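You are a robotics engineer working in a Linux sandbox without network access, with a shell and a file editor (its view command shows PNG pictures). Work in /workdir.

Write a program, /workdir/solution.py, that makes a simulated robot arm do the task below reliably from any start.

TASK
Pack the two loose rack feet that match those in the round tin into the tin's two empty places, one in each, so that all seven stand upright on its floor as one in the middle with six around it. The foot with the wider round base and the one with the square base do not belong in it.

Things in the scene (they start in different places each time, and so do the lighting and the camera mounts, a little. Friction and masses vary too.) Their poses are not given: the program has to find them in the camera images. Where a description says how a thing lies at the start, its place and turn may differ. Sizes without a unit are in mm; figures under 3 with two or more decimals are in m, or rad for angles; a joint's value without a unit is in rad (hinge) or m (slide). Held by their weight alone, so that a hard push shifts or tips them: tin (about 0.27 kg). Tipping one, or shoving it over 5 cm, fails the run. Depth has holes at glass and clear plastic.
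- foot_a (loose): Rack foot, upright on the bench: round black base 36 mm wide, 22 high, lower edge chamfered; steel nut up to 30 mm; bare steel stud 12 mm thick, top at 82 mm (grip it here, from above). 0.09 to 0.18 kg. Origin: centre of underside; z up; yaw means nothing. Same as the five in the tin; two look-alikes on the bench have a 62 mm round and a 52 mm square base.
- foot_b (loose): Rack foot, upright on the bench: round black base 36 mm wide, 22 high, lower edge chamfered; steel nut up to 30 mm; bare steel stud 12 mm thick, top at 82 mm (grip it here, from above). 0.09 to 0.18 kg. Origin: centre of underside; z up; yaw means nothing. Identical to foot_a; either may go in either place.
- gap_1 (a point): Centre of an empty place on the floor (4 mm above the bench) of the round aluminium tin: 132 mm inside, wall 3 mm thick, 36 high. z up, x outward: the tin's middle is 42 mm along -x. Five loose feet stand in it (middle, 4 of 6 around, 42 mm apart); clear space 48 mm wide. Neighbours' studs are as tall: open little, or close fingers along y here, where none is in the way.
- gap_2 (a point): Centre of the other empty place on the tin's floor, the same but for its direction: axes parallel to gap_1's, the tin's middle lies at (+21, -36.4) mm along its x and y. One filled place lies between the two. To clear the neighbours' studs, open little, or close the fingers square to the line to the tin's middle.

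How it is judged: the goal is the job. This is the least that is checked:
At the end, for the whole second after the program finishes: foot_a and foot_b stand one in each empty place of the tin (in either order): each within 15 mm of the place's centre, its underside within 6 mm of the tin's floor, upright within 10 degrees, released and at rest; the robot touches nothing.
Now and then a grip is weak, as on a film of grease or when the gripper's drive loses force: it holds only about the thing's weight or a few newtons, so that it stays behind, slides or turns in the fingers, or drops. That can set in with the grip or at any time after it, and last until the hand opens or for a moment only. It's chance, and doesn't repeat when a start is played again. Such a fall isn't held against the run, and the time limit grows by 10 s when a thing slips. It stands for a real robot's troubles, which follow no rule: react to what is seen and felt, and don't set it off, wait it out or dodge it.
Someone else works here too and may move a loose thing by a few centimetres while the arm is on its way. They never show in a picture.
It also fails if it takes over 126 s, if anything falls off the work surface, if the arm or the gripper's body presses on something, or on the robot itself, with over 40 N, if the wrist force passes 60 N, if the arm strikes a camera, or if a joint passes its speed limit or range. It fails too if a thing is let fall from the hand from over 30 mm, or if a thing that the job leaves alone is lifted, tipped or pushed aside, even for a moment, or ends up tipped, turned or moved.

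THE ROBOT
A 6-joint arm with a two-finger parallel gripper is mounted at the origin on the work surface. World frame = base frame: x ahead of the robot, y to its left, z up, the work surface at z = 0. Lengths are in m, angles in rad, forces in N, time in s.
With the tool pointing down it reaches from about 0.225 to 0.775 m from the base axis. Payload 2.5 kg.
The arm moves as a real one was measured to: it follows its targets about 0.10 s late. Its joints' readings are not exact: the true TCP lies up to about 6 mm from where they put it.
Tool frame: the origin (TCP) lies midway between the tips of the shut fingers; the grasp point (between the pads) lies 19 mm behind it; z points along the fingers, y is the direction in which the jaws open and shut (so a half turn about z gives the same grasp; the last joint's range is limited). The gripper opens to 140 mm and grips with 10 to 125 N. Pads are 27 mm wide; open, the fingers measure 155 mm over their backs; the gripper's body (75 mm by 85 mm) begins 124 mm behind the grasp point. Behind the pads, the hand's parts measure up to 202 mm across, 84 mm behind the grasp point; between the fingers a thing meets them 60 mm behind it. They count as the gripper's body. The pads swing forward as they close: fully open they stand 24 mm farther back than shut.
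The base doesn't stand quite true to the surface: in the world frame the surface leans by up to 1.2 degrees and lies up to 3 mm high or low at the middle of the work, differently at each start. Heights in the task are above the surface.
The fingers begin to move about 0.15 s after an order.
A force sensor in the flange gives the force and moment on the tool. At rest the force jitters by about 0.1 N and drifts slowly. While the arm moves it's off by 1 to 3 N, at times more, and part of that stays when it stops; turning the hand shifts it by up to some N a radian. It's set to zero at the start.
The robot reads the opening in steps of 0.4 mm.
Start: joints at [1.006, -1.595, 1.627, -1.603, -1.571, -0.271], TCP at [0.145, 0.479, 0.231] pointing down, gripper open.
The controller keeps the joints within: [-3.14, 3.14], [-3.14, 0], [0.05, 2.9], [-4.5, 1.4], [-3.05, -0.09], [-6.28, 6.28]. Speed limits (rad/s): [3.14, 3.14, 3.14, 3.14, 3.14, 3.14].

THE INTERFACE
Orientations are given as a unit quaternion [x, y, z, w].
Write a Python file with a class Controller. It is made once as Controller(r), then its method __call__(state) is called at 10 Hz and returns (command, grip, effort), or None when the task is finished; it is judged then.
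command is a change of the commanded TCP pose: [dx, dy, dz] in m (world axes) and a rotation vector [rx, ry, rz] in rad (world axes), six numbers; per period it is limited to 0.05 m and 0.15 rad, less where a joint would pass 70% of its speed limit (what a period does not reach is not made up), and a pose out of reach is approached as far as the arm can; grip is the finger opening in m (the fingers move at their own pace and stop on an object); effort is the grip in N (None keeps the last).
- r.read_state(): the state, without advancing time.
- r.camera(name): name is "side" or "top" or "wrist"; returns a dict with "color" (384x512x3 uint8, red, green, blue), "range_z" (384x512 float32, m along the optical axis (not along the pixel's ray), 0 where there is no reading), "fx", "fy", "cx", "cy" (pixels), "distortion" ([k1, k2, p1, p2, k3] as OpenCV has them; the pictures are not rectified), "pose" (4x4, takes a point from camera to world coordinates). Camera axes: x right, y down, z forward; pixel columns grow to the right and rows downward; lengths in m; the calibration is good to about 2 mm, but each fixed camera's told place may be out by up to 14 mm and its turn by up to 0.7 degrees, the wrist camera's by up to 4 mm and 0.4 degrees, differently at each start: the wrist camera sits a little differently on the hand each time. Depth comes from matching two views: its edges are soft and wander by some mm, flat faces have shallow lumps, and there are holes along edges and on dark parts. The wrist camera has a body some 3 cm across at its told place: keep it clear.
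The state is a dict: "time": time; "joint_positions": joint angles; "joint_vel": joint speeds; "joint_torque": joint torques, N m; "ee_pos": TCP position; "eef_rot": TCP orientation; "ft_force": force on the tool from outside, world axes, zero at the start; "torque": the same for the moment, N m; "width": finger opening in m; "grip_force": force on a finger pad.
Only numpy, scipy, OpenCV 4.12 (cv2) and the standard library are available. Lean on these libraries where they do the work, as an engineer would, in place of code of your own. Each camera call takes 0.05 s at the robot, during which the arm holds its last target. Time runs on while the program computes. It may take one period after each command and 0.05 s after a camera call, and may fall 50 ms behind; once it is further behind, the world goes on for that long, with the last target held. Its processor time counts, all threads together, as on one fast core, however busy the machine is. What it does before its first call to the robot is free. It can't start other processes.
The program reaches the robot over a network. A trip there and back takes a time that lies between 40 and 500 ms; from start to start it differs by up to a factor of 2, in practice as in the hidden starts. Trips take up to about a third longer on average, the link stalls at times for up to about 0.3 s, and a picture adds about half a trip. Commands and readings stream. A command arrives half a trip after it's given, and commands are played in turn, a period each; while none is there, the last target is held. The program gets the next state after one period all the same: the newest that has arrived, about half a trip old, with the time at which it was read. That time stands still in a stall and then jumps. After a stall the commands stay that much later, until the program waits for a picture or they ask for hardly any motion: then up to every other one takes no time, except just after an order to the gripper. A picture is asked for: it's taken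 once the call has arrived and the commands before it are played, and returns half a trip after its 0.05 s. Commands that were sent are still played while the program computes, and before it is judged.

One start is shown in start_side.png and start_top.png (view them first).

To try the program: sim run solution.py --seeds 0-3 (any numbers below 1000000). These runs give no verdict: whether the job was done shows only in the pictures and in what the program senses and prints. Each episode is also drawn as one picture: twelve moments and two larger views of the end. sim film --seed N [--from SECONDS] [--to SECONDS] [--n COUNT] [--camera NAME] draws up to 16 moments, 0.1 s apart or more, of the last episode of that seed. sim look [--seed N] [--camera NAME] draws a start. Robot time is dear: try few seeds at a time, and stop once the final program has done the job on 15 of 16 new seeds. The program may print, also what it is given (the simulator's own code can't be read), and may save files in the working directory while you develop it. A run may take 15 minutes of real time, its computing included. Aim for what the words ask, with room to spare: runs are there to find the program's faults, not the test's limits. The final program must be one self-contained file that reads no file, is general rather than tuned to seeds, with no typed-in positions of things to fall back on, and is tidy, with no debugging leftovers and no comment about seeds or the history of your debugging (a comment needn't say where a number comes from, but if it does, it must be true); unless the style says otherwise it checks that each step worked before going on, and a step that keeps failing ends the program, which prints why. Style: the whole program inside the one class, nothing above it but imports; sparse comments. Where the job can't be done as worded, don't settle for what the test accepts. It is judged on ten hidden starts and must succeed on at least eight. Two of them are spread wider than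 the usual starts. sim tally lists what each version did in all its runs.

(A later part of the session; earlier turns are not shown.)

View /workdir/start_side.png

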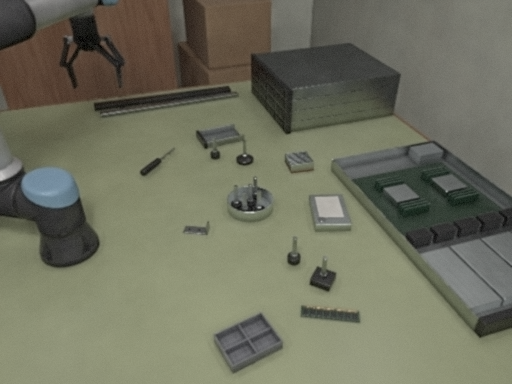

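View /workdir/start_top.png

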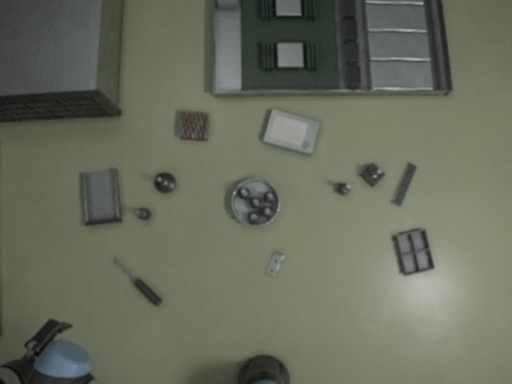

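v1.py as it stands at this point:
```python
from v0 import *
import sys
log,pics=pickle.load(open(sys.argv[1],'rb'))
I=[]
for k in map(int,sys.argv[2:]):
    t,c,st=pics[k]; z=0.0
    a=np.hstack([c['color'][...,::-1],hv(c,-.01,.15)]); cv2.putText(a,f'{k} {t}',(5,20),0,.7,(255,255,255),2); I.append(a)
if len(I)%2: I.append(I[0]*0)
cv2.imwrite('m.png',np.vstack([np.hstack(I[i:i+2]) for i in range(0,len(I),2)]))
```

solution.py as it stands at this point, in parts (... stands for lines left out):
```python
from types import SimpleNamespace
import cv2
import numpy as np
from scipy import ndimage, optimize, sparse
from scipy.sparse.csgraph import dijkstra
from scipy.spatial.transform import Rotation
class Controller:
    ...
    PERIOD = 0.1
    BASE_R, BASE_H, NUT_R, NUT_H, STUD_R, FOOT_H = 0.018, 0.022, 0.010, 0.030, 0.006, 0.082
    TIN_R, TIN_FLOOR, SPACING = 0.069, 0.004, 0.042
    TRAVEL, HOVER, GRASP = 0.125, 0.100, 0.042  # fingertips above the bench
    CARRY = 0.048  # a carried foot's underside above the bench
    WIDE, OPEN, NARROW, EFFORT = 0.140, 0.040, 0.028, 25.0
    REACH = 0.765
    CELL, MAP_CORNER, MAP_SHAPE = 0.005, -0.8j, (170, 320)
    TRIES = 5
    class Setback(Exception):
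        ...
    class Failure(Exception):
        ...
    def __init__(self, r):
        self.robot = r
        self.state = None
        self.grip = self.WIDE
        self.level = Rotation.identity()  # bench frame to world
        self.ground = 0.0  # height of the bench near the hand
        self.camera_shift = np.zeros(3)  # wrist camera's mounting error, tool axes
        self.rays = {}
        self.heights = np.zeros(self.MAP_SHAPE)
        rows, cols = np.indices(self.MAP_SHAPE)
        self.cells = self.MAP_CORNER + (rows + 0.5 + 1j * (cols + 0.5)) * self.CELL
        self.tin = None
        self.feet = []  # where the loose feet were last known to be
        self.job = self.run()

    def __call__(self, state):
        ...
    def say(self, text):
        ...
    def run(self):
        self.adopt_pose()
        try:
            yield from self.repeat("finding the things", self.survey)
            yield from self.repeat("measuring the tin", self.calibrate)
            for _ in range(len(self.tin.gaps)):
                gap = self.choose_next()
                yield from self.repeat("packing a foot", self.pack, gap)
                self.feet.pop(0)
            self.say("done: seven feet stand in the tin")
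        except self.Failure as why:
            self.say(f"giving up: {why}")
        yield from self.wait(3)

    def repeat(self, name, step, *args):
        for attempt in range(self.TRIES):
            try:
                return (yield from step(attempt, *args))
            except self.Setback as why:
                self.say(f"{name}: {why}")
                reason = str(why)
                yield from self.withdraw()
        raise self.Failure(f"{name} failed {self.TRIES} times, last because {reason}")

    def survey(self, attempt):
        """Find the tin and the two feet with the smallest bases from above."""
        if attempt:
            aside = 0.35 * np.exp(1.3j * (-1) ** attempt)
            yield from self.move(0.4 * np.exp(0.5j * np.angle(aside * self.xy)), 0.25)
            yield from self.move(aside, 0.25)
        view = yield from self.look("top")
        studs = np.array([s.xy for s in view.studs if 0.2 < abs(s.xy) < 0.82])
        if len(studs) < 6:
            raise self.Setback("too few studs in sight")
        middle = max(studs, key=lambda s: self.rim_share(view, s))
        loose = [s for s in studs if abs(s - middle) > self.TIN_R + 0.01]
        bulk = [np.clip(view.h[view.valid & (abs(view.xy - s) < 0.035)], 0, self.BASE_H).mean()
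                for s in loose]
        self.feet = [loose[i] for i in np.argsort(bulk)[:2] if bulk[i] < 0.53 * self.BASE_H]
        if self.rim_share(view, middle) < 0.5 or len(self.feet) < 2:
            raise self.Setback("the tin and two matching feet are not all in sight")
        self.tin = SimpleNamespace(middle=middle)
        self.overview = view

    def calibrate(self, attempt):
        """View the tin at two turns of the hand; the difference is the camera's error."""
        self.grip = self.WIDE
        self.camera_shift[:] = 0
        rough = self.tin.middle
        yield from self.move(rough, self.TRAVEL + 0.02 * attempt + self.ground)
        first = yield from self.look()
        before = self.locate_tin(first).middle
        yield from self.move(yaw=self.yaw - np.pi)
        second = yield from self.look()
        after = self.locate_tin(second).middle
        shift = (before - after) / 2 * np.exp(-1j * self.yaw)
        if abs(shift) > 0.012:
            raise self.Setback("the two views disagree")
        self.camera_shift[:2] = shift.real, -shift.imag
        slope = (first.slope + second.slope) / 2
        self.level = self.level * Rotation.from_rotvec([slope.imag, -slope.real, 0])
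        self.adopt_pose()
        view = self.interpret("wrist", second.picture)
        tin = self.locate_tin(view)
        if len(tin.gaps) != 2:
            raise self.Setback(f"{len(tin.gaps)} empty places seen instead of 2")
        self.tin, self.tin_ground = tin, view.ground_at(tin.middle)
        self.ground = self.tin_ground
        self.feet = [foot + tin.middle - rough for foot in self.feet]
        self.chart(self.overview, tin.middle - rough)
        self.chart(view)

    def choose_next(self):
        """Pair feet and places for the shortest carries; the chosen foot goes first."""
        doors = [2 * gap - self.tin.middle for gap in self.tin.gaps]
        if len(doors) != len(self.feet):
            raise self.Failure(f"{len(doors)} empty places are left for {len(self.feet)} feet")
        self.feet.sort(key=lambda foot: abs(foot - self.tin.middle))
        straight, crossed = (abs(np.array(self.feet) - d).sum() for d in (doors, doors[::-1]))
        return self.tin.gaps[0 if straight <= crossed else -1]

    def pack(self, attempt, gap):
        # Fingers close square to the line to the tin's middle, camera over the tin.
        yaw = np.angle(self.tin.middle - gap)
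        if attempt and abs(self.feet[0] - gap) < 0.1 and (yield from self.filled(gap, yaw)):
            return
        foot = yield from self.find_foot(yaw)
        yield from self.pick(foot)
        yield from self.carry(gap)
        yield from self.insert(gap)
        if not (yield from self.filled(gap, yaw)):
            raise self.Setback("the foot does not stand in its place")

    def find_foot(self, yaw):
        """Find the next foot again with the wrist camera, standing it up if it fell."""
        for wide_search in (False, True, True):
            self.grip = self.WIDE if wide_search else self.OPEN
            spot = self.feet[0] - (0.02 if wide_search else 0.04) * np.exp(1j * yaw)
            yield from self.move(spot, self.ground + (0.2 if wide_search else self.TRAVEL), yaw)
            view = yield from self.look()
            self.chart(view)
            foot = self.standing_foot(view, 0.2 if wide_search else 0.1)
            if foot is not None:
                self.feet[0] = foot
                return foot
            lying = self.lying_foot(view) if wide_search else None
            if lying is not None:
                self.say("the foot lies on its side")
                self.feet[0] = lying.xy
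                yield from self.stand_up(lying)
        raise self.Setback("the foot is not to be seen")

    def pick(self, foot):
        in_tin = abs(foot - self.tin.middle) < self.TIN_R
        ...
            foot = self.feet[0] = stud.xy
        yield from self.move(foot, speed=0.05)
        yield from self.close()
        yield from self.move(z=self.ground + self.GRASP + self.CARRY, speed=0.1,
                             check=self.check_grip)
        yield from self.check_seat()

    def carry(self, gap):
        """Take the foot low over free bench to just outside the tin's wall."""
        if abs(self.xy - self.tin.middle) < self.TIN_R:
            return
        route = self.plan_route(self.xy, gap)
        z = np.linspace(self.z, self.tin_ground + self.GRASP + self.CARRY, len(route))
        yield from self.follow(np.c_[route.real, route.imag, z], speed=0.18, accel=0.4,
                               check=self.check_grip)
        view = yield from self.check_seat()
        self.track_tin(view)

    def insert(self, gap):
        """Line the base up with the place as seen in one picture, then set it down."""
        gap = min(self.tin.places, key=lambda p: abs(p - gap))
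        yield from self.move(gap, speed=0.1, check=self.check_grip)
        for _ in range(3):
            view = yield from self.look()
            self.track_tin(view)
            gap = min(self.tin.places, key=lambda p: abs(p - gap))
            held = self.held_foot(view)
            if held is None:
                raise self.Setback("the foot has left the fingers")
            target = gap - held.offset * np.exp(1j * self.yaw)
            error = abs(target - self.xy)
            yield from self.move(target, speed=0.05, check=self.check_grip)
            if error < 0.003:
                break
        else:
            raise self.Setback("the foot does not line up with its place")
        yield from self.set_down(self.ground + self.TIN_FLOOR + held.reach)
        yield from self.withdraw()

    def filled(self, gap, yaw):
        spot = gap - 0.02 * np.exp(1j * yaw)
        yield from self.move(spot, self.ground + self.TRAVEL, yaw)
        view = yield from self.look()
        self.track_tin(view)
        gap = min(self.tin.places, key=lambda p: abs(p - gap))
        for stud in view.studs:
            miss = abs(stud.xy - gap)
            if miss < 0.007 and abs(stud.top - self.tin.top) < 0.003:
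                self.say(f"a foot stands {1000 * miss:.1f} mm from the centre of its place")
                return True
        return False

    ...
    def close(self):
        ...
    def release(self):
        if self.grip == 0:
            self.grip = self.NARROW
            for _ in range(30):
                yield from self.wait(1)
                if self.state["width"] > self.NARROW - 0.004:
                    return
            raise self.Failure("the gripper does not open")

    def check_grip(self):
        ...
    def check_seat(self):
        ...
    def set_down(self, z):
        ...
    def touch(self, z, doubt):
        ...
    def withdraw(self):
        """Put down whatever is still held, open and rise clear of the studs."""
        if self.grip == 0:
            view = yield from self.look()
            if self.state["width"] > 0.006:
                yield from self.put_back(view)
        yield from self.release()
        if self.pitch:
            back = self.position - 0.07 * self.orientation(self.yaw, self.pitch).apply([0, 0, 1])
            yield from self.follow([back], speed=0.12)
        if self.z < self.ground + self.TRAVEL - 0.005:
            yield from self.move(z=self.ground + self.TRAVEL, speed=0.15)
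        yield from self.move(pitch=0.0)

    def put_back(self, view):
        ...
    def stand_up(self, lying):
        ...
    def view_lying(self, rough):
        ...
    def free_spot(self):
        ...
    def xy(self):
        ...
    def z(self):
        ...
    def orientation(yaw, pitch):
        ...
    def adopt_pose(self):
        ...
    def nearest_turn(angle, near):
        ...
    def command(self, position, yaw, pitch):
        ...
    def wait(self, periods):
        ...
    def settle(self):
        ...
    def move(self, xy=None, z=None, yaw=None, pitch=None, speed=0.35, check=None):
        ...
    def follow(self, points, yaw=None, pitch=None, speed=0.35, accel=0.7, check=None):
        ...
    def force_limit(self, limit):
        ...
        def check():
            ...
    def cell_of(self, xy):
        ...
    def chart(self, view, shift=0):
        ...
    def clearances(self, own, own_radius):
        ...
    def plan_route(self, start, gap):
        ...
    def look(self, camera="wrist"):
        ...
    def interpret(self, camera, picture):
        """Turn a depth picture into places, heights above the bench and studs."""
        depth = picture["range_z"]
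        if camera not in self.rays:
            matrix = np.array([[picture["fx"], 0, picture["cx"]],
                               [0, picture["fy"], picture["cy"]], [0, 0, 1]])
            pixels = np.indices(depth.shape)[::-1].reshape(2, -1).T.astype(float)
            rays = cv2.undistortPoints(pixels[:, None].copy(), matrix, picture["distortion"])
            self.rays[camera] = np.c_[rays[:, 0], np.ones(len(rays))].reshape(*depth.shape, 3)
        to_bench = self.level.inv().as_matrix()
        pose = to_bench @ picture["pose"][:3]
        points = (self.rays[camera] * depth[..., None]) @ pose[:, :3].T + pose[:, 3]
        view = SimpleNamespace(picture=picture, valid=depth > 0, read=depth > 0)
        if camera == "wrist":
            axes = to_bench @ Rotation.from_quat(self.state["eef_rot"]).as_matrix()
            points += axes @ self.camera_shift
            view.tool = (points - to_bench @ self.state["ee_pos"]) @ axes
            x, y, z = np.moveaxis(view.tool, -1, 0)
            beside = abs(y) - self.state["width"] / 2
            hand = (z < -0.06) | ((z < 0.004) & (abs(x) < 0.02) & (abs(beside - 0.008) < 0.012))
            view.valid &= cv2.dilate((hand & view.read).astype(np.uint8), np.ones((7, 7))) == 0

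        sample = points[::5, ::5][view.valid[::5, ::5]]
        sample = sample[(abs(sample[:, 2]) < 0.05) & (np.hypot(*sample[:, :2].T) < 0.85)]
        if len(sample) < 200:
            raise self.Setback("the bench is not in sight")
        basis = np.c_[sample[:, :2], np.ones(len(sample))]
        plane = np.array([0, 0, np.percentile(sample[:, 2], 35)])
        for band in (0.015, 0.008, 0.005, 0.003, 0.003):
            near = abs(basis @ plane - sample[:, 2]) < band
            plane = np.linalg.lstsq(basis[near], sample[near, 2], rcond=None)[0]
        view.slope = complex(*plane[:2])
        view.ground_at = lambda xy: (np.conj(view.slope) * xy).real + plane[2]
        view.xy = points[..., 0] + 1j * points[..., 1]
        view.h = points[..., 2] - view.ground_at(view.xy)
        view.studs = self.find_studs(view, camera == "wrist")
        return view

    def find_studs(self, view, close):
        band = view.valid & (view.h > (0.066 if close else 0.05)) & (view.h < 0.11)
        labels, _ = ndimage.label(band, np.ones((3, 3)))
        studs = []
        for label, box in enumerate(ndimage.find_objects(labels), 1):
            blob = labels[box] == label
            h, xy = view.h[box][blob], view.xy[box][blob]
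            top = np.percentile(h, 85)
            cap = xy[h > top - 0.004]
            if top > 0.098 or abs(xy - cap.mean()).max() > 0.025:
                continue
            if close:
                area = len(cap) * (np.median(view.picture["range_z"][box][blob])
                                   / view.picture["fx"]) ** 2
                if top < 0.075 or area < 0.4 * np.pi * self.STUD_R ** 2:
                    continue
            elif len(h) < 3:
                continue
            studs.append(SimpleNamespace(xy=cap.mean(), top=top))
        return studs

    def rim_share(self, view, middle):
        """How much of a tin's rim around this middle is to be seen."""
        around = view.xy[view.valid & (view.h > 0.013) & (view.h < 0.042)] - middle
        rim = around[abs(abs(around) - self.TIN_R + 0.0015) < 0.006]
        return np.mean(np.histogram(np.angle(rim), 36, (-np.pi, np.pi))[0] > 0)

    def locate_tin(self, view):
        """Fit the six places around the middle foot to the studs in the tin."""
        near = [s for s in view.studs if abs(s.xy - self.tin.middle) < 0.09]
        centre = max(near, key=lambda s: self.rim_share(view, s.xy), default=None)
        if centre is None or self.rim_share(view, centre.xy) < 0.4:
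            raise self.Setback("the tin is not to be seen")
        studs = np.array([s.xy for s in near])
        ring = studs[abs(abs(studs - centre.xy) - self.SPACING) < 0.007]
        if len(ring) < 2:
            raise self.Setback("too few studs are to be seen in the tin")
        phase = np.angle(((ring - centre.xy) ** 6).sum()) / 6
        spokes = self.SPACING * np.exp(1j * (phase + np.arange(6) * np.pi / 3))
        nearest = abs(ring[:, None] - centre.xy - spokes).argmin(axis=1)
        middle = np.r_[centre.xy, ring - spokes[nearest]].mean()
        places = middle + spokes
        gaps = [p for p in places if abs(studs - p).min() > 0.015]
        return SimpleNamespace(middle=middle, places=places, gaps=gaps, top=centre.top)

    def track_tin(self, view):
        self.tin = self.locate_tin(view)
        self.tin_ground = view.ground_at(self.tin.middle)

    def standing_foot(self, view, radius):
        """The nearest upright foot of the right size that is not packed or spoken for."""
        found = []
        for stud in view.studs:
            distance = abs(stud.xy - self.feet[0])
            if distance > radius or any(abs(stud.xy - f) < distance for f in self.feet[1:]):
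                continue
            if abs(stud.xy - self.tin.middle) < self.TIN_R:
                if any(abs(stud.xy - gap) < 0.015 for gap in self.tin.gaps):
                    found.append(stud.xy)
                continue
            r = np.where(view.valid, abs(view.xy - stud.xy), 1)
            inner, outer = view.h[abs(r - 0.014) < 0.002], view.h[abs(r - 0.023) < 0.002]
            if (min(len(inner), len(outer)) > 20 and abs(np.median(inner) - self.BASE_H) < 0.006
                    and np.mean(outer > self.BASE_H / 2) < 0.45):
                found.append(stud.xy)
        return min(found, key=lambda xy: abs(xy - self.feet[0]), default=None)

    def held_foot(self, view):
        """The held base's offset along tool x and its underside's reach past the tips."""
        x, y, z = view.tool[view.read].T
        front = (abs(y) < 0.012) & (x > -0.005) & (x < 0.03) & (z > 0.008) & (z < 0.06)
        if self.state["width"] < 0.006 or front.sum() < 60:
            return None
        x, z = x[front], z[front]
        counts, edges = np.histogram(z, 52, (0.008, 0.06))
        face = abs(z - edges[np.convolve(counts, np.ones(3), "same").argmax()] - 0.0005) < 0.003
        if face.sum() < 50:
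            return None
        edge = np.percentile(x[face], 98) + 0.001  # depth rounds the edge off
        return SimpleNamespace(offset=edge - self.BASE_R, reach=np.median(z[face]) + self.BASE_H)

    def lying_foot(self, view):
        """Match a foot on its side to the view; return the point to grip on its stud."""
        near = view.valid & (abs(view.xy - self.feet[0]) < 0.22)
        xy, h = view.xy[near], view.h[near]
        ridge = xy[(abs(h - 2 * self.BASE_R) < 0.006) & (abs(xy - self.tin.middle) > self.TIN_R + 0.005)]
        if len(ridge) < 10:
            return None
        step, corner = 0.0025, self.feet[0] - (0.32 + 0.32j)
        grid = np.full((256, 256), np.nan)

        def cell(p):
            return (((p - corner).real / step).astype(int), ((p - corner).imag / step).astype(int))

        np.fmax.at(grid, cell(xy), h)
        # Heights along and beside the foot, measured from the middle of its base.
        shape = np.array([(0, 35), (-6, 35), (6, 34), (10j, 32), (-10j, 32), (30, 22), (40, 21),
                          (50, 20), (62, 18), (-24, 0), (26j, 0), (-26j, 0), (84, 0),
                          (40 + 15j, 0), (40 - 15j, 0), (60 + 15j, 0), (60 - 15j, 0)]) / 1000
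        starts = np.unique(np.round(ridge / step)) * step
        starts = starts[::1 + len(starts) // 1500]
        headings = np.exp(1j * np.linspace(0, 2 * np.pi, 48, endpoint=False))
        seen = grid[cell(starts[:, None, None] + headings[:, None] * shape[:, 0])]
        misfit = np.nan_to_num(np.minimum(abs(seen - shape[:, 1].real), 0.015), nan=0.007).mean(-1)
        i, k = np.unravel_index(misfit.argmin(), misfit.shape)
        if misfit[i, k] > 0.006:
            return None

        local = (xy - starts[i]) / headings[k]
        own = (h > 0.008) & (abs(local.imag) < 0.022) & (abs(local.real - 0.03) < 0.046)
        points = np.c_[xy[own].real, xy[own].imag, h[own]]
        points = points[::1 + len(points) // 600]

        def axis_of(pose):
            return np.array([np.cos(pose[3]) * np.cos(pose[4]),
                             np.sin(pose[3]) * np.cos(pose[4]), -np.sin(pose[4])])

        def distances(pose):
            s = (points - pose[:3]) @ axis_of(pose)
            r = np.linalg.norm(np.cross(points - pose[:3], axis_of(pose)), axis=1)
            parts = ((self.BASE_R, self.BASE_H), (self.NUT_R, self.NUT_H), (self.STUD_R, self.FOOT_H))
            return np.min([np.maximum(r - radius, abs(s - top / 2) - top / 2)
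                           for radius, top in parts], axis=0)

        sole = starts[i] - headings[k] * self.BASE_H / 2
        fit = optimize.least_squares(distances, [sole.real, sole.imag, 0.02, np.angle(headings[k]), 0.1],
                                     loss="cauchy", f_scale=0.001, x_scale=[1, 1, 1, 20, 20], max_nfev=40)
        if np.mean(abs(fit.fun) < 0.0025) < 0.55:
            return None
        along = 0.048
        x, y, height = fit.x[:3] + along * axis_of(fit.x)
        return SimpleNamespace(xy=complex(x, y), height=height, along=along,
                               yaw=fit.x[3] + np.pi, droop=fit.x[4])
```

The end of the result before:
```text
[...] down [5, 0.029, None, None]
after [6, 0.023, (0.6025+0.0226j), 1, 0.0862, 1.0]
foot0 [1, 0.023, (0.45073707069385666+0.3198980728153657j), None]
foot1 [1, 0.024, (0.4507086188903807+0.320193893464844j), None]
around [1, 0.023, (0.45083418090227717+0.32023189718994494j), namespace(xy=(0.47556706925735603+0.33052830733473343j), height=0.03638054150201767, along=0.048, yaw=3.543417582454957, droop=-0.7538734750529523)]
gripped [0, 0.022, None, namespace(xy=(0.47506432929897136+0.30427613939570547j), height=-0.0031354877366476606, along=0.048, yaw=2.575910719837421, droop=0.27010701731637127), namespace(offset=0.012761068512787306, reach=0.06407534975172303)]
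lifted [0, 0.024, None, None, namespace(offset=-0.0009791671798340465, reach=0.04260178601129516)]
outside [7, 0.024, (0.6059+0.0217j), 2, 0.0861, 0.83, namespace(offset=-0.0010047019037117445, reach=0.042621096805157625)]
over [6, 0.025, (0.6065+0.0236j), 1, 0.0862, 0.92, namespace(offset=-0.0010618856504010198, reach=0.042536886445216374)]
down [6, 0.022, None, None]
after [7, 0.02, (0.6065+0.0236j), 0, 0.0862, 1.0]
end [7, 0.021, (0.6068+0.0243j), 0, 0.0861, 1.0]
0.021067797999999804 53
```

```bash
cd /workdir; cat > ed.py <<'E'
def edit(*pairs,f='solution.py'):
    s=open(f).read()
    for a,b in pairs:
        assert s.count(a)==1,(s.count(a),a)
        s=s.replace(a,b)
    open(f,'w').write(s)
E
python3 - <<'E'
from ed import edit
edit(("""        self.feet = []  # where the loose feet were last known to be
""","""        self.tin_ground = 0.0
        self.overview = None
        self.feet = []  # where the loose feet were last known to be, the current one first
        self.gaps = []  # the places still empty, the current one first
"""),
("""            for _ in range(len(self.tin.gaps)):
                gap = self.choose_next()
                yield from self.repeat("packing a foot", self.pack, gap)
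                self.feet.pop(0)
""","""            self.pair_up()
            while self.gaps:
                yield from self.repeat("packing a foot", self.pack)
                del self.feet[0], self.gaps[0]
"""),
("def repeat(self, name, step, *args)","def repeat(self, name, step)"),
("step(attempt, *args)","step(attempt)"),
("""        if len(tin.gaps) != 2:
            raise self.Setback(f"{len(tin.gaps)} empty places seen instead of 2")
""","""        self.gaps = [p for p in tin.places if all(abs(s.xy - p) > 0.015 for s in view.studs)]
        if len(self.gaps) != 2:
            raise self.Setback(f"{len(self.gaps)} empty places seen instead of 2")
"""),
("""    def choose_next(self):
        \"\"\"Pair feet and places for the shortest carries; the chosen foot goes first.\"\"\"
        doors = [2 * gap - self.tin.middle for gap in self.tin.gaps]
        if len(doors) != len(self.feet):
            raise self.Failure(f"{len(doors)} empty places are left for {len(self.feet)} feet")
        self.feet.sort(key=lambda foot: abs(foot - self.tin.middle))
        straight, crossed = (abs(np.array(self.feet) - d).sum() for d in (doors, doors[::-1]))
        return self.tin.gaps[0 if straight <= crossed else -1]

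    def pack(self, attempt, gap):
        # Fingers close square to the line to the tin's middle, camera over the tin.
        yaw = np.angle(self.tin.middle - gap)
        if attempt and abs(self.feet[0] - gap) < 0.1 and (yield from self.filled(gap, yaw)):
""","""    def pair_up(self):
        \"\"\"Take the nearer foot first, and give each the place that faces it best.\"\"\"
        self.feet.sort(key=lambda foot: abs(foot - self.tin.middle))
        bearings = np.array(self.feet) - self.tin.middle
        self.gaps = min(self.gaps, self.gaps[::-1], key=lambda gaps: np.sum(
            np.angle((np.array(gaps) - self.tin.middle) / bearings) ** 2))

    def pack(self, attempt):
        # Fingers close square to the line to the tin's middle, camera over the tin.
        yaw = np.angle(self.tin.middle - self.gaps[0])
        if attempt and abs(self.feet[0] - self.gaps[0]) < 0.1 and (yield from self.filled(yaw)):
"""),
("self.carry(gap)","self.carry()"),("self.insert(gap)","self.insert()"),("self.filled(gap, yaw)","self.filled(yaw)"),
("def carry(self, gap)","def carry(self)"),("self.plan_route(self.xy, gap)","self.plan_route(self.xy, self.gaps[0])"),
("def insert(self, gap)","def insert(self)"),
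("""        gap = min(self.tin.places, key=lambda p: abs(p - gap))
        yield from self.move(gap, speed""","""        yield from self.move(self.gaps[0], speed"""),
("""            gap = min(self.tin.places, key=lambda p: abs(p - gap))
            held""","            held"),
("target = gap - held","target = self.gaps[0] - held"),
("""def filled(self, gap, yaw):
        spot = gap -""","""def filled(self, yaw):
        spot = self.gaps[0] -"""),
("""        gap = min(self.tin.places, key=lambda p: abs(p - gap))
        for stud in view.studs:
            miss = abs(stud.xy - gap)""","""        for stud in view.studs:
            miss = abs(stud.xy - self.gaps[0])"""),
("""        places = middle + spokes
        gaps = [p for p in places if abs(studs - p).min() > 0.015]
        return SimpleNamespace(middle=middle, places=places, gaps=gaps, top=centre.top)
""","""        return SimpleNamespace(middle=middle, places=middle + spokes, top=centre.top)
"""),
("""        self.tin = self.locate_tin(view)
        self.tin_ground = view.ground_at(self.tin.middle)
""","""        tin = self.locate_tin(view)
        moved = np.array(self.gaps) + tin.middle - self.tin.middle
        self.gaps = [tin.places[abs(tin.places - gap).argmin()] for gap in moved]
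        self.tin, self.tin_ground = tin, view.ground_at(tin.middle)
"""),
("if any(abs(stud.xy - gap) < 0.015 for gap in self.tin.gaps):","if abs(stud.xy - self.gaps[0]) < 0.015:"),
("x, y, z = view.tool[view.read].T","x, y, z = view.tool[view.read & (view.h > 0.012)].T"),
("(x < 0.03) & (z > 0.008)","(x < 0.027) & (z > 0.008)"),
("""        if self.grip == 0:
            view = yield from self.look()
""","""        yield self.command(self.position, self.yaw, self.pitch)
        if self.grip == 0 and not self.pitch:
            view = yield from self.look()
"""),
("if misfit[i, k] > 0.006:","if misfit[i, k] > 0.0045:"),
("""        if np.mean(abs(fit.fun) < 0.0025) < 0.55:
            return None
        along = 0.048
        x, y, height = fit.x[:3] + along * axis_of(fit.x)
""","""        along = 0.048
        x, y, height = fit.x[:3] + along * axis_of(fit.x)
        if np.mean(abs(fit.fun) < 0.0025) < 0.6 or not 0.008 < height < 0.024:
            return None
"""))
E
cat solution.py devtail.py > dev.py; sim run dev.py --seeds 2-5
```

```text
seed 2: ran (48.67 s, 0.12 s of it while the program computed)
  peaks (forces smoothed over 0.04 s; joint_speed as a share of its limit): {'wrist_N': 18.04, 'joint_speed': 0.48}; upsets: ['foot_a was moved 19 mm at 8.7 s']
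  printed:
    [ 14.9 s] held (np.float64(-1.1), np.float64(42.0)) gf 26.4
    [ 17.8 s] held (np.float64(-1.1), np.float64(41.8)) gf 26.4
    [ 19.4 s] held (np.float64(-1.0), np.float64(41.9)) gf 26.4
    [ 22.7 s] touch -0.0
    [ 25.5 s] a foot stands 0.9 mm from the centre of its place
    [ 35.2 s] held (np.float64(-0.8), np.float64(42.3)) gf 26.6
    [ 38.9 s] held (np.float64(-0.5), np.float64(42.1)) gf 26.6
    [ 40.5 s] held (np.float64(-0.6), np.float64(42.2)) gf 26.6
    [ 43.8 s] touch -0.2
    [ 46.7 s] a foot stands 0.8 mm from the centre of its place
    [ 46.7 s] done: seven feet stand in the tin
    /workdir/d/r_1799222142562496.pkl shift [ 0.002  -0.0025  0.    ]
seed 3: ran (50.47 s, 0.24 s of it while the program computed)
  peaks (forces smoothed over 0.04 s; joint_speed as a share of its limit): {'wrist_N': 16.85, 'joint_speed': 0.37}; upsets: ['foot_a was moved 25 mm at 2.3 s']
  printed:
    [ 15.7 s] held (np.float64(-0.4), np.float64(42.1)) gf 26.2
    [ 19.1 s] held (np.float64(-1.3), np.float64(41.9)) gf 26.2
    [ 20.9 s] held (np.float64(-0.8), np.float64(42.0)) gf 26.2
    [ 24.5 s] touch -0.0
    [ 27.7 s] a foot stands 0.2 mm from the centre of its place
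    [ 36.6 s] held (np.float64(-0.3), np.float64(42.1)) gf 26.0
    [ 40.0 s] held (np.float64(-0.9), np.float64(42.0)) gf 26.0
    [ 41.6 s] held (np.float64(-0.6), np.float64(42.1)) gf 26.0
    [ 45.3 s] touch -0.1
    [ 48.5 s] a foot stands 0.7 mm from the centre of its place
    [ 48.5 s] done: seven feet stand in the tin
    /workdir/d/r_1799222142371519.pkl shift [-0.0007 -0.0012  0.    ]
seed 4: ran (57.66 s, 0.16 s of it while the program computed)
  peaks (forces smoothed over 0.04 s; joint_speed as a share of its limit): {'wrist_N': 16.43, 'joint_speed': 0.37}
  printed:
    [ 17.4 s] held (np.float64(-1.2), np.float64(41.9)) gf 25.7
    [ 21.1 s] held (np.float64(-0.7), np.float64(42.1)) gf 25.7
    [ 22.8 s] held (np.float64(-1.1), np.float64(41.8)) gf 25.7
    [ 26.6 s] touch 0.2
    [ 29.9 s] a foot stands 0.7 mm from the centre of its place
    [ 36.5 s] lying None
    [ 37.5 s] lying None
    [ 37.5 s] packing a foot: the foot is not to be seen
    [ 41.1 s] lying None
    [ 42.1 s] lying None
    [ 42.1 s] packing a foot: the foot is not to be seen
    [ 45.5 s] lying None
    [ 46.5 s] lying None
    [ 46.5 s] packing a foot: the foot is not to be seen
    [ 50.1 s] lying None
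    [ 51.0 s] lying None
    [ 51.0 s] packing a foot: the foot is not to be seen
    [ 54.5 s] lying None
    [ 55.5 s] lying None
    [ 55.5 s] packing a foot: the foot is not to be seen
    [ 55.6 s] giving up: packing a foot failed 5 times, last because the foot is not to be seen
    /workdir/d/r_1799222142703256.pkl shift [-0.0015 -0.0015  0.    ]
seed 5: ran (45.94 s, 0.11 s of it while the program computed)
  peaks (forces smoothed over 0.04 s; joint_speed as a share of its limit): {'wrist_N': 10.62, 'joint_speed': 0.37}
  printed:
    [ 16.0 s] held (np.float64(-0.3), np.float64(42.0)) gf 25.8
    [ 17.7 s] held (np.float64(-0.3), np.float64(42.2)) gf 25.8
    [ 19.2 s] held (np.float64(0.0), np.float64(42.1)) gf 25.8
    [ 22.3 s] touch -0.0
    [ 25.1 s] a foot stands 0.7 mm from the centre of its place
    [ 33.1 s] held (np.float64(0.1), np.float64(42.2)) gf 25.8
    [ 36.5 s] held (np.float64(0.4), np.float64(42.2)) gf 25.8
    [ 38.0 s] held (np.float64(-0.3), np.float64(42.0)) gf 25.8
    [ 41.3 s] touch 0.2
    [ 44.0 s] a foot stands 0.9 mm from the centre of its place
    [ 44.0 s] done: seven feet stand in the tin
    /workdir/d/r_1799222142490850.pkl shift [-0.0038 -0.0026  0.    ]
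seed 2 drawn, picture: /workdir/pics/film_8_2.png
seed 3 drawn, picture: /workdir/pics/film_8_3.png
seed 4 drawn, picture: /workdir/pics/film_8_4.png
seed 5 drawn, picture: /workdir/pics/film_8_5.png
4 run
```

```bash
cd /workdir; python3 v1.py d/r_1799222142703256.pkl 0 10 11 12 13 14
```

View /workdir/m.png

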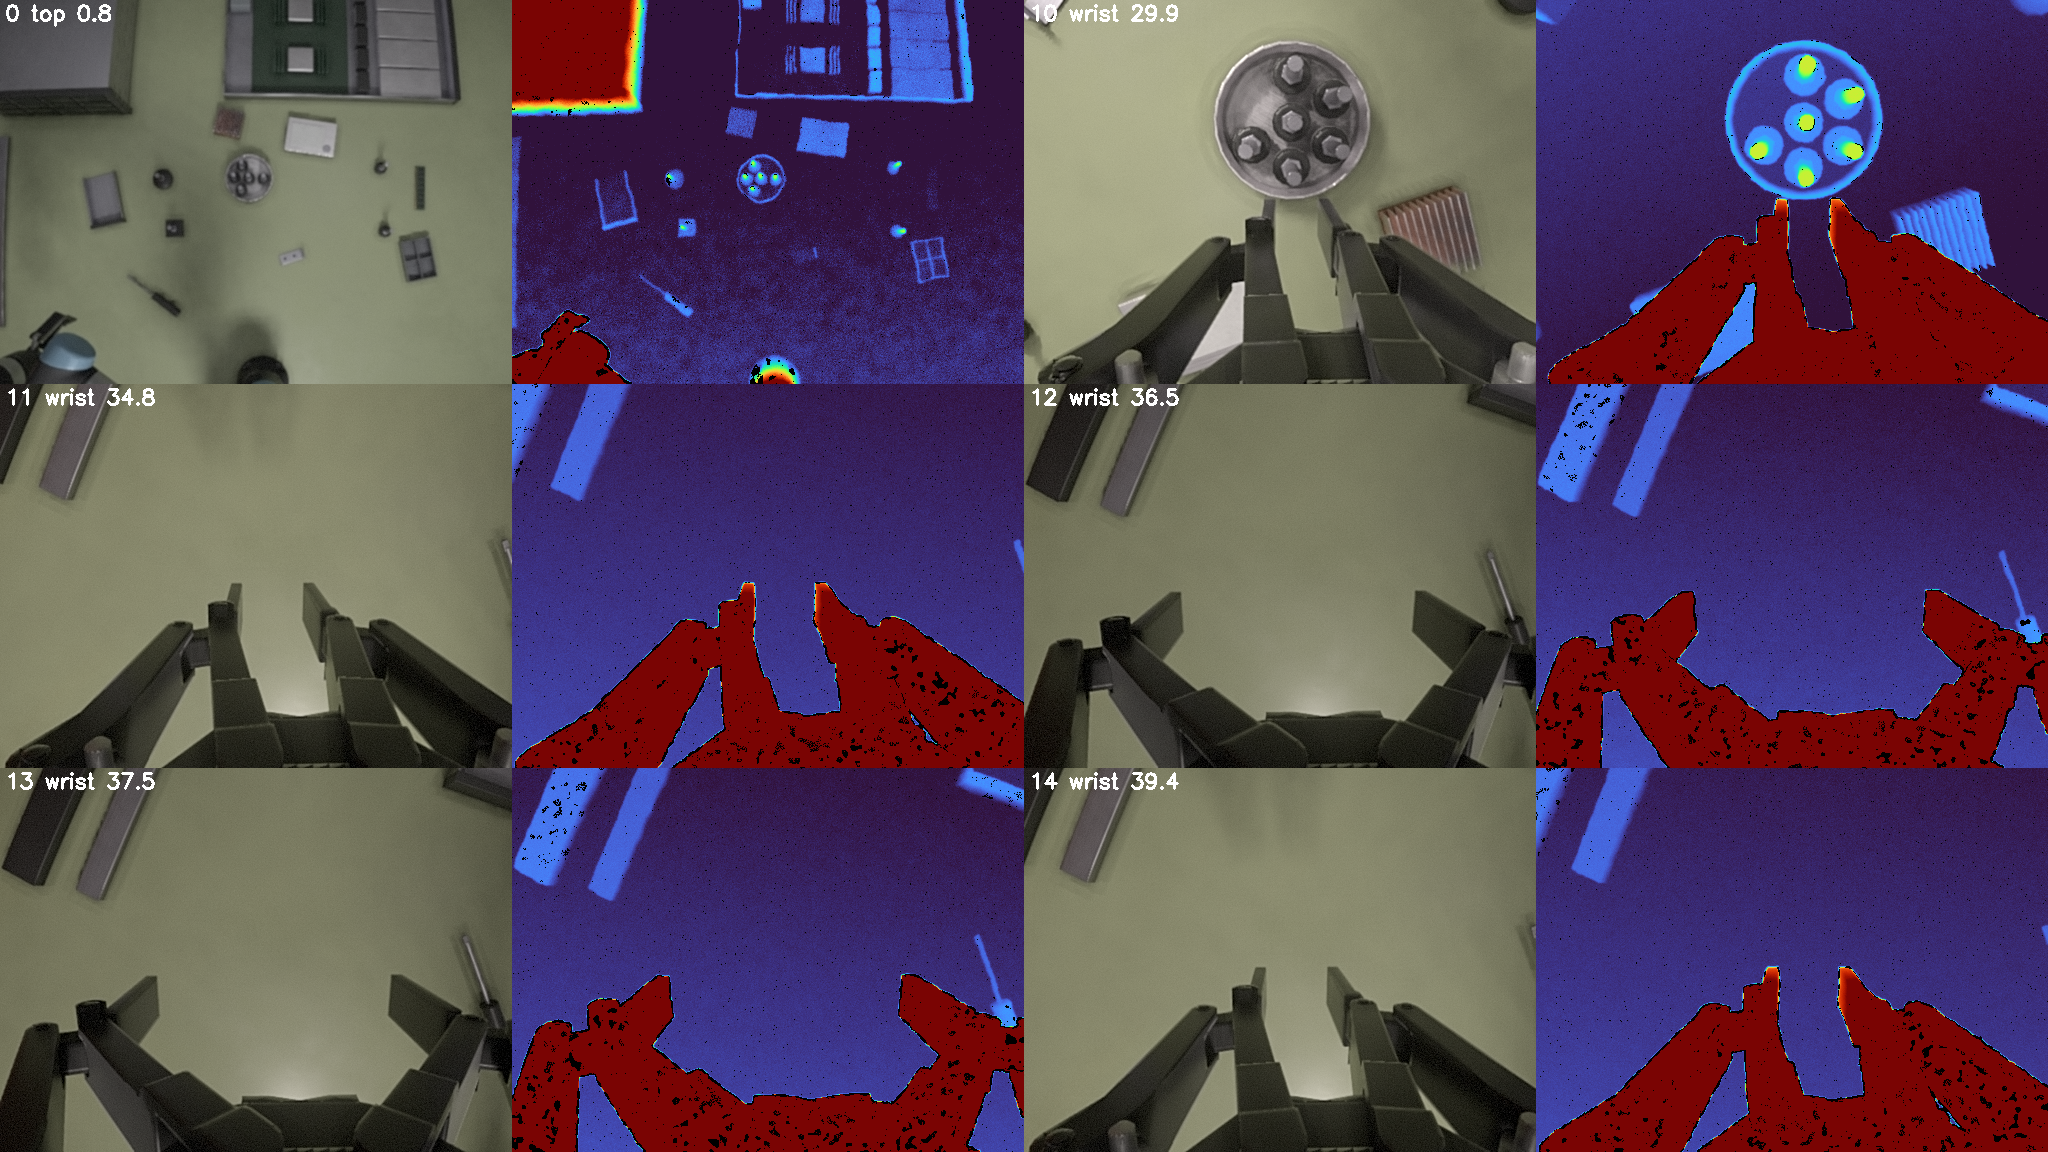

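```bash
cd /workdir; python3 - <<'E'
from ed import edit
s=open('solution.py').read()
a=s.index('    def survey(');b=s.index('    def calibrate(')
s=s[:a]+'''    def survey(self, attempt):
        """Find the tin and the two matching feet from above."""
        if attempt:
            yield from self.park()
        view = yield from self.look("top")
        middle = max((s.xy for s in view.studs), key=lambda s: self.rim_share(view, s), default=None)
        if middle is None or self.rim_share(view, middle) < 0.6:
            raise self.Setback("the tin is not in sight")
        self.tin = SimpleNamespace(middle=middle)
        self.feet = self.small_feet(view)[:2]
        if len(self.feet) < 2:
            raise self.Setback("two matching feet are not in sight")
        self.overview = view

    def search_from_above(self):
        """Look for a lost foot: one that stands somewhere, or else something new."""
        yield from self.park()
        view = yield from self.look("top")
        found = self.small_feet(view)
        new = view.valid & self.overview.valid & (view.h - self.overview.h > 0.012)
        labels, count = ndimage.label(ndimage.binary_opening(new & (view.h < 0.05), np.ones((3, 3))))
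        for label in np.argsort(-np.bincount(labels.ravel())[1:]) + 1:
            found.append(view.xy[labels == label].mean())
        for xy in np.array(found) + self.top_shift:
            if (0.22 < abs(xy) < 0.8 and abs(xy - self.tin.middle) > self.TIN_R
                    and all(abs(xy - foot) > 0.05 for foot in self.feet[1:])):
                self.feet[0] = xy
                return
        raise self.Setback("the foot is not to be seen on the bench")

    def park(self):
        yield from self.move(0.33 * np.exp(1j * np.copysign(1.4, self.xy.imag)), 0.25)

'''+s[b:]
open('solution.py','w').write(s)
edit(("""        self.overview = None
""","""        self.overview = None
        self.top_shift = 0j  # from the top camera's places to the wrist camera's
"""),
("""        self.feet = [foot + tin.middle - rough for foot in self.feet]
        self.chart(self.overview, tin.middle - rough)
""","""        self.top_shift = tin.middle - rough
        self.feet = [foot + self.top_shift for foot in self.feet]
        self.chart(self.overview, self.top_shift)
"""),
("""        for wide_search in (False, True, True):
""","""        wide_search = False
        for _ in range(5):
"""),
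("""                yield from self.stand_up(lying)
""","""                yield from self.stand_up(lying)
            elif wide_search:
                yield from self.search_from_above()
            wide_search = lying is None
"""),
("""        view.studs = self.find_studs""","""        if camera == "top":  # the arm's blurred outline looks like small things
            arm = (view.valid & (view.h > 0.19)).astype(np.uint8)
            view.valid &= cv2.dilate(arm, np.ones((11, 11))) == 0
        view.studs = self.find_studs"""),
("""    def rim_share(""","""    def small_feet(self, view):
        \"\"\"Studs outside the tin whose base has about the right bulk, best first.\"\"\"
        right = self.BASE_H * (self.BASE_R / 0.032) ** 2
        misfit = {}
        for stud in view.studs:
            if 0.2 < abs(stud.xy) < 0.82 and abs(stud.xy - self.tin.middle) > self.TIN_R + 0.015:
                around = view.h[view.valid & (abs(view.xy - stud.xy) < 0.032)]
                misfit[stud.xy] = abs(np.clip(around, 0, self.BASE_H).mean() / right - 1.2)
        return [xy for xy in sorted(misfit, key=misfit.get) if misfit[xy] < 0.6]

    def rim_share("""),
("labels, count = ndimage","labels, _ = ndimage"))
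E
cat > off2.py <<'E'
import pickle,glob,numpy as np,time
from solution import Controller as C
from types import SimpleNamespace as N
np.set_printoptions(precision=3,suppress=True,legacy='1.25')
for f in sorted(glob.glob('d/[r]*')+glob.glob('d/p1*')):
    log,pics=pickle.load(open(f,'rb')); c=C(None); t,p,st=pics[0]; c.state=st; v=c.interpret('top',p)
    m=max(v.studs,key=lambda s:c.rim_share(v,s.xy)); c.tin=N(middle=m.xy)
    print(f[-10:],len(v.studs),sorted(round(c.rim_share(v,s.xy),2) for s in v.studs)[-2:],sorted((round(np.clip(v.h[v.valid&(abs(v.xy-s.xy)<.032)],0,.022).mean()/.00696,2),round(s.top,3)) for s in v.studs if abs(s.xy-m.xy)>.08),len(c.small_feet(v)), round(min(abs(s.xy-m.xy) for s in v.studs if abs(s.xy-m.xy)>.08),3))
E
python3 off2.py
```

```text
737178.pkl 9 [0.44, 1.0] [(1.21, 0.077), (1.32, 0.072), (2.19, 0.078), (2.61, 0.077)] 2 0.129
737203.pkl 10 [0.44, 1.0] [(1.22, 0.077), (1.29, 0.077), (1.69, 0.058), (2.38, 0.078), (2.61, 0.075)] 2 0.266
371519.pkl 9 [0.44, 1.0] [(1.25, 0.078), (1.3, 0.076), (2.33, 0.079), (2.43, 0.077)] 2 0.245
490850.pkl 9 [0.42, 1.0] [(1.16, 0.075), (1.35, 0.076), (2.41, 0.075), (2.43, 0.074)] 2 0.138
562496.pkl 9 [0.42, 1.0] [(1.36, 0.076), (1.44, 0.076), (2.43, 0.073), (2.51, 0.076)] 2 0.186
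703256.pkl 9 [0.44, 1.0] [(1.32, 0.075), (1.38, 0.077), (2.17, 0.079), (2.4, 0.073)] 2 0.259
```

```bash
cd /workdir; python3 - <<'E'
from ed import edit
edit(("if 0.2 < abs(stud.xy) < 0.82 and abs(stud.xy - self.tin.middle) > self.TIN_R + 0.015:",
"""if (stud.top > 0.062 and 0.2 < abs(stud.xy) < 0.82
                    and abs(stud.xy - self.tin.middle) > self.TIN_R + 0.015):"""),("/ right - 1.2)","/ right - 1.3)"))
E
cat > topple.py <<'E'
    done=False
    def carry(s):
        if not s.done:
            s.done=True
            spot=s.free_spot()
            yield from s.move(z=s.ground+.14); yield from s.move(spot,speed=.2)
            yield from s.move(z=s.ground+.055,pitch=.8)
            s.feet[0]=s.xy; s.say('TEST: tipping the foot')
            raise s.Setback('test')
        yield from super().carry()
E
cat solution.py devtail.py > dev.py; cat dev.py topple.py > dev_topple.py; sim run dev_topple.py --seeds 4; sim run dev.py --seeds 6-11 | grep -v -e touch
```

```text
seed 4: ran (108.72 s, 0.07 s of it while the program computed)
  peaks (forces smoothed over 0.04 s; joint_speed as a share of its limit): {'wrist_N': 57.22, 'joint_speed': 0.68}
  printed:
    [ 17.3 s] held (np.float64(-1.1), np.float64(41.9)) gf 25.8
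    [ 20.6 s] TEST: tipping the foot
    [ 20.6 s] packing a foot: test
    [ 27.4 s] lying namespace(xy=(0.41608938362490666-0.1359981673878667j), height=np.float64(0.012213813035053749), along=0.048, yaw=np.float64(5.796871257889832), droop=np.float64(0.18235200861150594))
    [ 27.4 s] the foot lies on its side
    [ 31.7 s] lying namespace(xy=(0.41523445219667643-0.1330912930788007j), height=np.float64(0.011969408785967575), along=0.048, yaw=np.float64(5.793808069131316), droop=np.float64(0.1863409069300903))
    [ 36.1 s] touch 5.4
    [ 46.2 s] touch 0.4
    [ 49.5 s] lying namespace(xy=(0.4189820665890385-0.1322424302594772j), height=np.float64(0.01199726994262985), along=0.048, yaw=np.float64(4.40046878282244), droop=np.float64(0.18438869279464762))
    [ 59.2 s] touch 5.0
    [ 71.5 s] held (np.float64(-1.3), np.float64(42.7)) gf 25.7
    [ 74.7 s] held (np.float64(-0.7), np.float64(42.1)) gf 25.7
    [ 76.5 s] held (np.float64(-1.5), np.float64(42.0)) gf 25.7
    [ 80.2 s] touch 0.2
    [ 83.5 s] a foot stands 1.2 mm from the centre of its place
    [ 94.2 s] held (np.float64(-0.5), np.float64(42.1)) gf 25.7
    [ 97.7 s] held (np.float64(-0.6), np.float64(42.1)) gf 25.7
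    [ 99.6 s] held (np.float64(-0.5), np.float64(42.0)) gf 25.7
    [103.4 s] touch 0.3
    [106.6 s] a foot stands 0.4 mm from the centre of its place
    [106.6 s] done: seven feet stand in the tin
    /workdir/d/r_1799222235947669.pkl shift [-0.0016 -0.0014  0.    ]
seed 4 drawn, picture: /workdir/pics/film_9_4.png
1 run
seed 6: ran (51.57 s, 0.11 s of it while the program computed)
  peaks (forces smoothed over 0.04 s; joint_speed as a share of its limit): {'wrist_N': 12.02, 'joint_speed': 0.37}
  printed:
    [ 17.1 s] held (np.float64(-0.8), np.float64(42.4)) gf 25.8
    [ 20.1 s] held (np.float64(-0.9), np.float64(42.3)) gf 25.8
    [ 21.7 s] held (np.float64(-1.6), np.float64(42.1)) gf 25.8
    [ 28.4 s] a foot stands 1.3 mm from the centre of its place
    [ 37.5 s] held (np.float64(-0.9), np.float64(42.8)) gf 25.8
    [ 40.8 s] held (np.float64(-0.8), np.float64(42.4)) gf 25.8
    [ 42.5 s] held (np.float64(-0.3), np.float64(42.4)) gf 25.8
    [ 49.4 s] a foot stands 0.4 mm from the centre of its place
    [ 49.4 s] done: seven feet stand in the tin
    /workdir/d/r_1799222344220276.pkl shift [-0.0003 -0.0026  0.    ]
seed 7: ran (53.91 s, 0.05 s of it while the program computed)
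  peaks (forces smoothed over 0.04 s; joint_speed as a share of its limit): {'wrist_N': 25.87, 'joint_speed': 0.37}
  printed:
    [ 17.9 s] held (np.float64(-0.6), np.float64(42.2)) gf 26.0
    [ 21.7 s] held (np.float64(-0.5), np.float64(42.3)) gf 26.0
    [ 23.7 s] held (np.float64(-0.6), np.float64(42.2)) gf 26.0
    [ 30.7 s] a foot stands 0.7 mm from the centre of its place
    [ 40.3 s] held (np.float64(-0.3), np.float64(42.3)) gf 26.0
    [ 42.6 s] held (np.float64(-0.2), np.float64(42.2)) gf 26.0
    [ 44.5 s] held (np.float64(-0.1), np.float64(42.2)) gf 26.0
    [ 51.8 s] a foot stands 0.5 mm from the centre of its place
    [ 51.8 s] done: seven feet stand in the tin
    /workdir/d/r_1799222344177717.pkl shift [-0.0003 -0.0006  0.    ]
seed 8: ran (44.87 s, 0.1 s of it while the program computed)
  peaks (forces smoothed over 0.04 s; joint_speed as a share of its limit): {'wrist_N': 13.97, 'joint_speed': 0.54}; upsets: ['foot_a was moved 16 mm at 2.8 s']
  printed:
    [ 14.9 s] held (np.float64(-0.8), np.float64(41.8)) gf 26.1
    [ 16.8 s] held (np.float64(-0.8), np.float64(41.8)) gf 26.1
    [ 18.4 s] held (np.float64(-0.7), np.float64(41.8)) gf 26.1
    [ 24.4 s] a foot stands 1.0 mm from the centre of its place
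    [ 32.7 s] held (np.float64(-1.3), np.float64(41.8)) gf 26.2
    [ 35.4 s] held (np.float64(-0.6), np.float64(42.0)) gf 26.1
    [ 36.8 s] held (np.float64(-1.1), np.float64(41.9)) gf 26.1
    [ 42.8 s] a foot stands 1.5 mm from the centre of its place
    [ 42.8 s] done: seven feet stand in the tin
    /workdir/d/r_1799222344177950.pkl shift [ 0.0004 -0.0006  0.    ]
seed 9: ran (51.24 s, 0.11 s of it while the program computed)
  peaks (forces smoothed over 0.04 s; joint_speed as a share of its limit): {'wrist_N': 15.73, 'joint_speed': 0.49}; upsets: ['foot_a was moved 22 mm at 9.7 s']
  printed:
    [ 17.7 s] held (np.float64(-0.2), np.float64(41.7)) gf 25.9
    [ 20.1 s] held (np.float64(-0.5), np.float64(41.8)) gf 25.9
    [ 22.0 s] held (np.float64(-0.6), np.float64(41.8)) gf 25.9
    [ 28.7 s] a foot stands 1.1 mm from the centre of its place
    [ 37.6 s] held (np.float64(-0.6), np.float64(41.9)) gf 25.7
    [ 40.2 s] held (np.float64(-0.7), np.float64(42.1)) gf 25.7
    [ 41.9 s] held (np.float64(-0.6), np.float64(42.1)) gf 25.7
    [ 49.0 s] a foot stands 0.5 mm from the centre of its place
    [ 49.0 s] done: seven feet stand in the tin
    /workdir/d/r_1799222344178204.pkl shift [-0.0011 -0.0032  0.    ]
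seed 10: ran (77.93 s)
  peaks (forces smoothed over 0.04 s; joint_speed as a share of its limit): {'wrist_N': 17.98, 'joint_speed': 0.48}
  printed:
    [ 16.0 s] held (np.float64(-0.9), np.float64(42.0)) gf 25.7
    [ 18.6 s] held (np.float64(-0.8), np.float64(49.0)) gf 29.9
    [ 18.6 s] packing a foot: the foot has slid or turned in the fingers
    [ 19.6 s] held (np.float64(-0.9), np.float64(48.9)) gf 29.9
    [ 33.7 s] packing a foot: the foot slipped out of the fingers
    [ 44.6 s] held (np.float64(-0.9), np.float64(42.1)) gf 25.9
    [ 46.0 s] held (np.float64(-0.5), np.float64(42.1)) gf 25.9
    [ 47.9 s] held (np.float64(-0.9), np.float64(42.0)) gf 25.9
    [ 54.7 s] a foot stands 0.9 mm from the centre of its place
    [ 65.0 s] held (np.float64(-0.8), np.float64(41.8)) gf 25.7
    [ 67.6 s] held (np.float64(-0.7), np.float64(41.7)) gf 25.7
    [ 69.4 s] held (np.float64(-0.4), np.float64(41.7)) gf 25.6
    [ 75.8 s] a foot stands 0.2 mm from the centre of its place
    [ 75.8 s] done: seven feet stand in the tin
    /workdir/d/r_1799222389221025.pkl shift [0.0015 0.0014 0.    ]
seed 11: ran (56.17 s)
  peaks (forces smoothed over 0.04 s; joint_speed as a share of its limit): {'wrist_N': 21.0, 'joint_speed': 0.37}
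  printed:
    [ 17.6 s] held (np.float64(-0.9), np.float64(42.0)) gf 26.3
    [ 20.0 s] held (np.float64(-0.9), np.float64(41.9)) gf 26.3
    [ 21.8 s] held (np.float64(-0.6), np.float64(42.0)) gf 26.3
    [ 28.9 s] a foot stands 0.9 mm from the centre of its place
    [ 40.3 s] held (np.float64(-0.8), np.float64(42.0)) gf 26.1
    [ 44.7 s] held (np.float64(-1.0), np.float64(42.2)) gf 26.1
    [ 46.5 s] held (np.float64(-1.1), np.float64(42.2)) gf 26.1
    [ 54.0 s] a foot stands 0.9 mm from the centre of its place
    [ 54.0 s] done: seven feet stand in the tin
    /workdir/d/r_1799222391519677.pkl shift [ 0.0023 -0.0033  0.    ]
seed 6 drawn, picture: /workdir/pics/film_15_6.png
seed 7 drawn, picture: /workdir/pics/film_15_7.png
seed 8 drawn, picture: /workdir/pics/film_15_8.png
seed 9 drawn, picture: /workdir/pics/film_15_9.png
seed 10 drawn, picture: /workdir/pics/film_15_10.png
seed 11 drawn, picture: /workdir/pics/film_15_11.png
6 run
```

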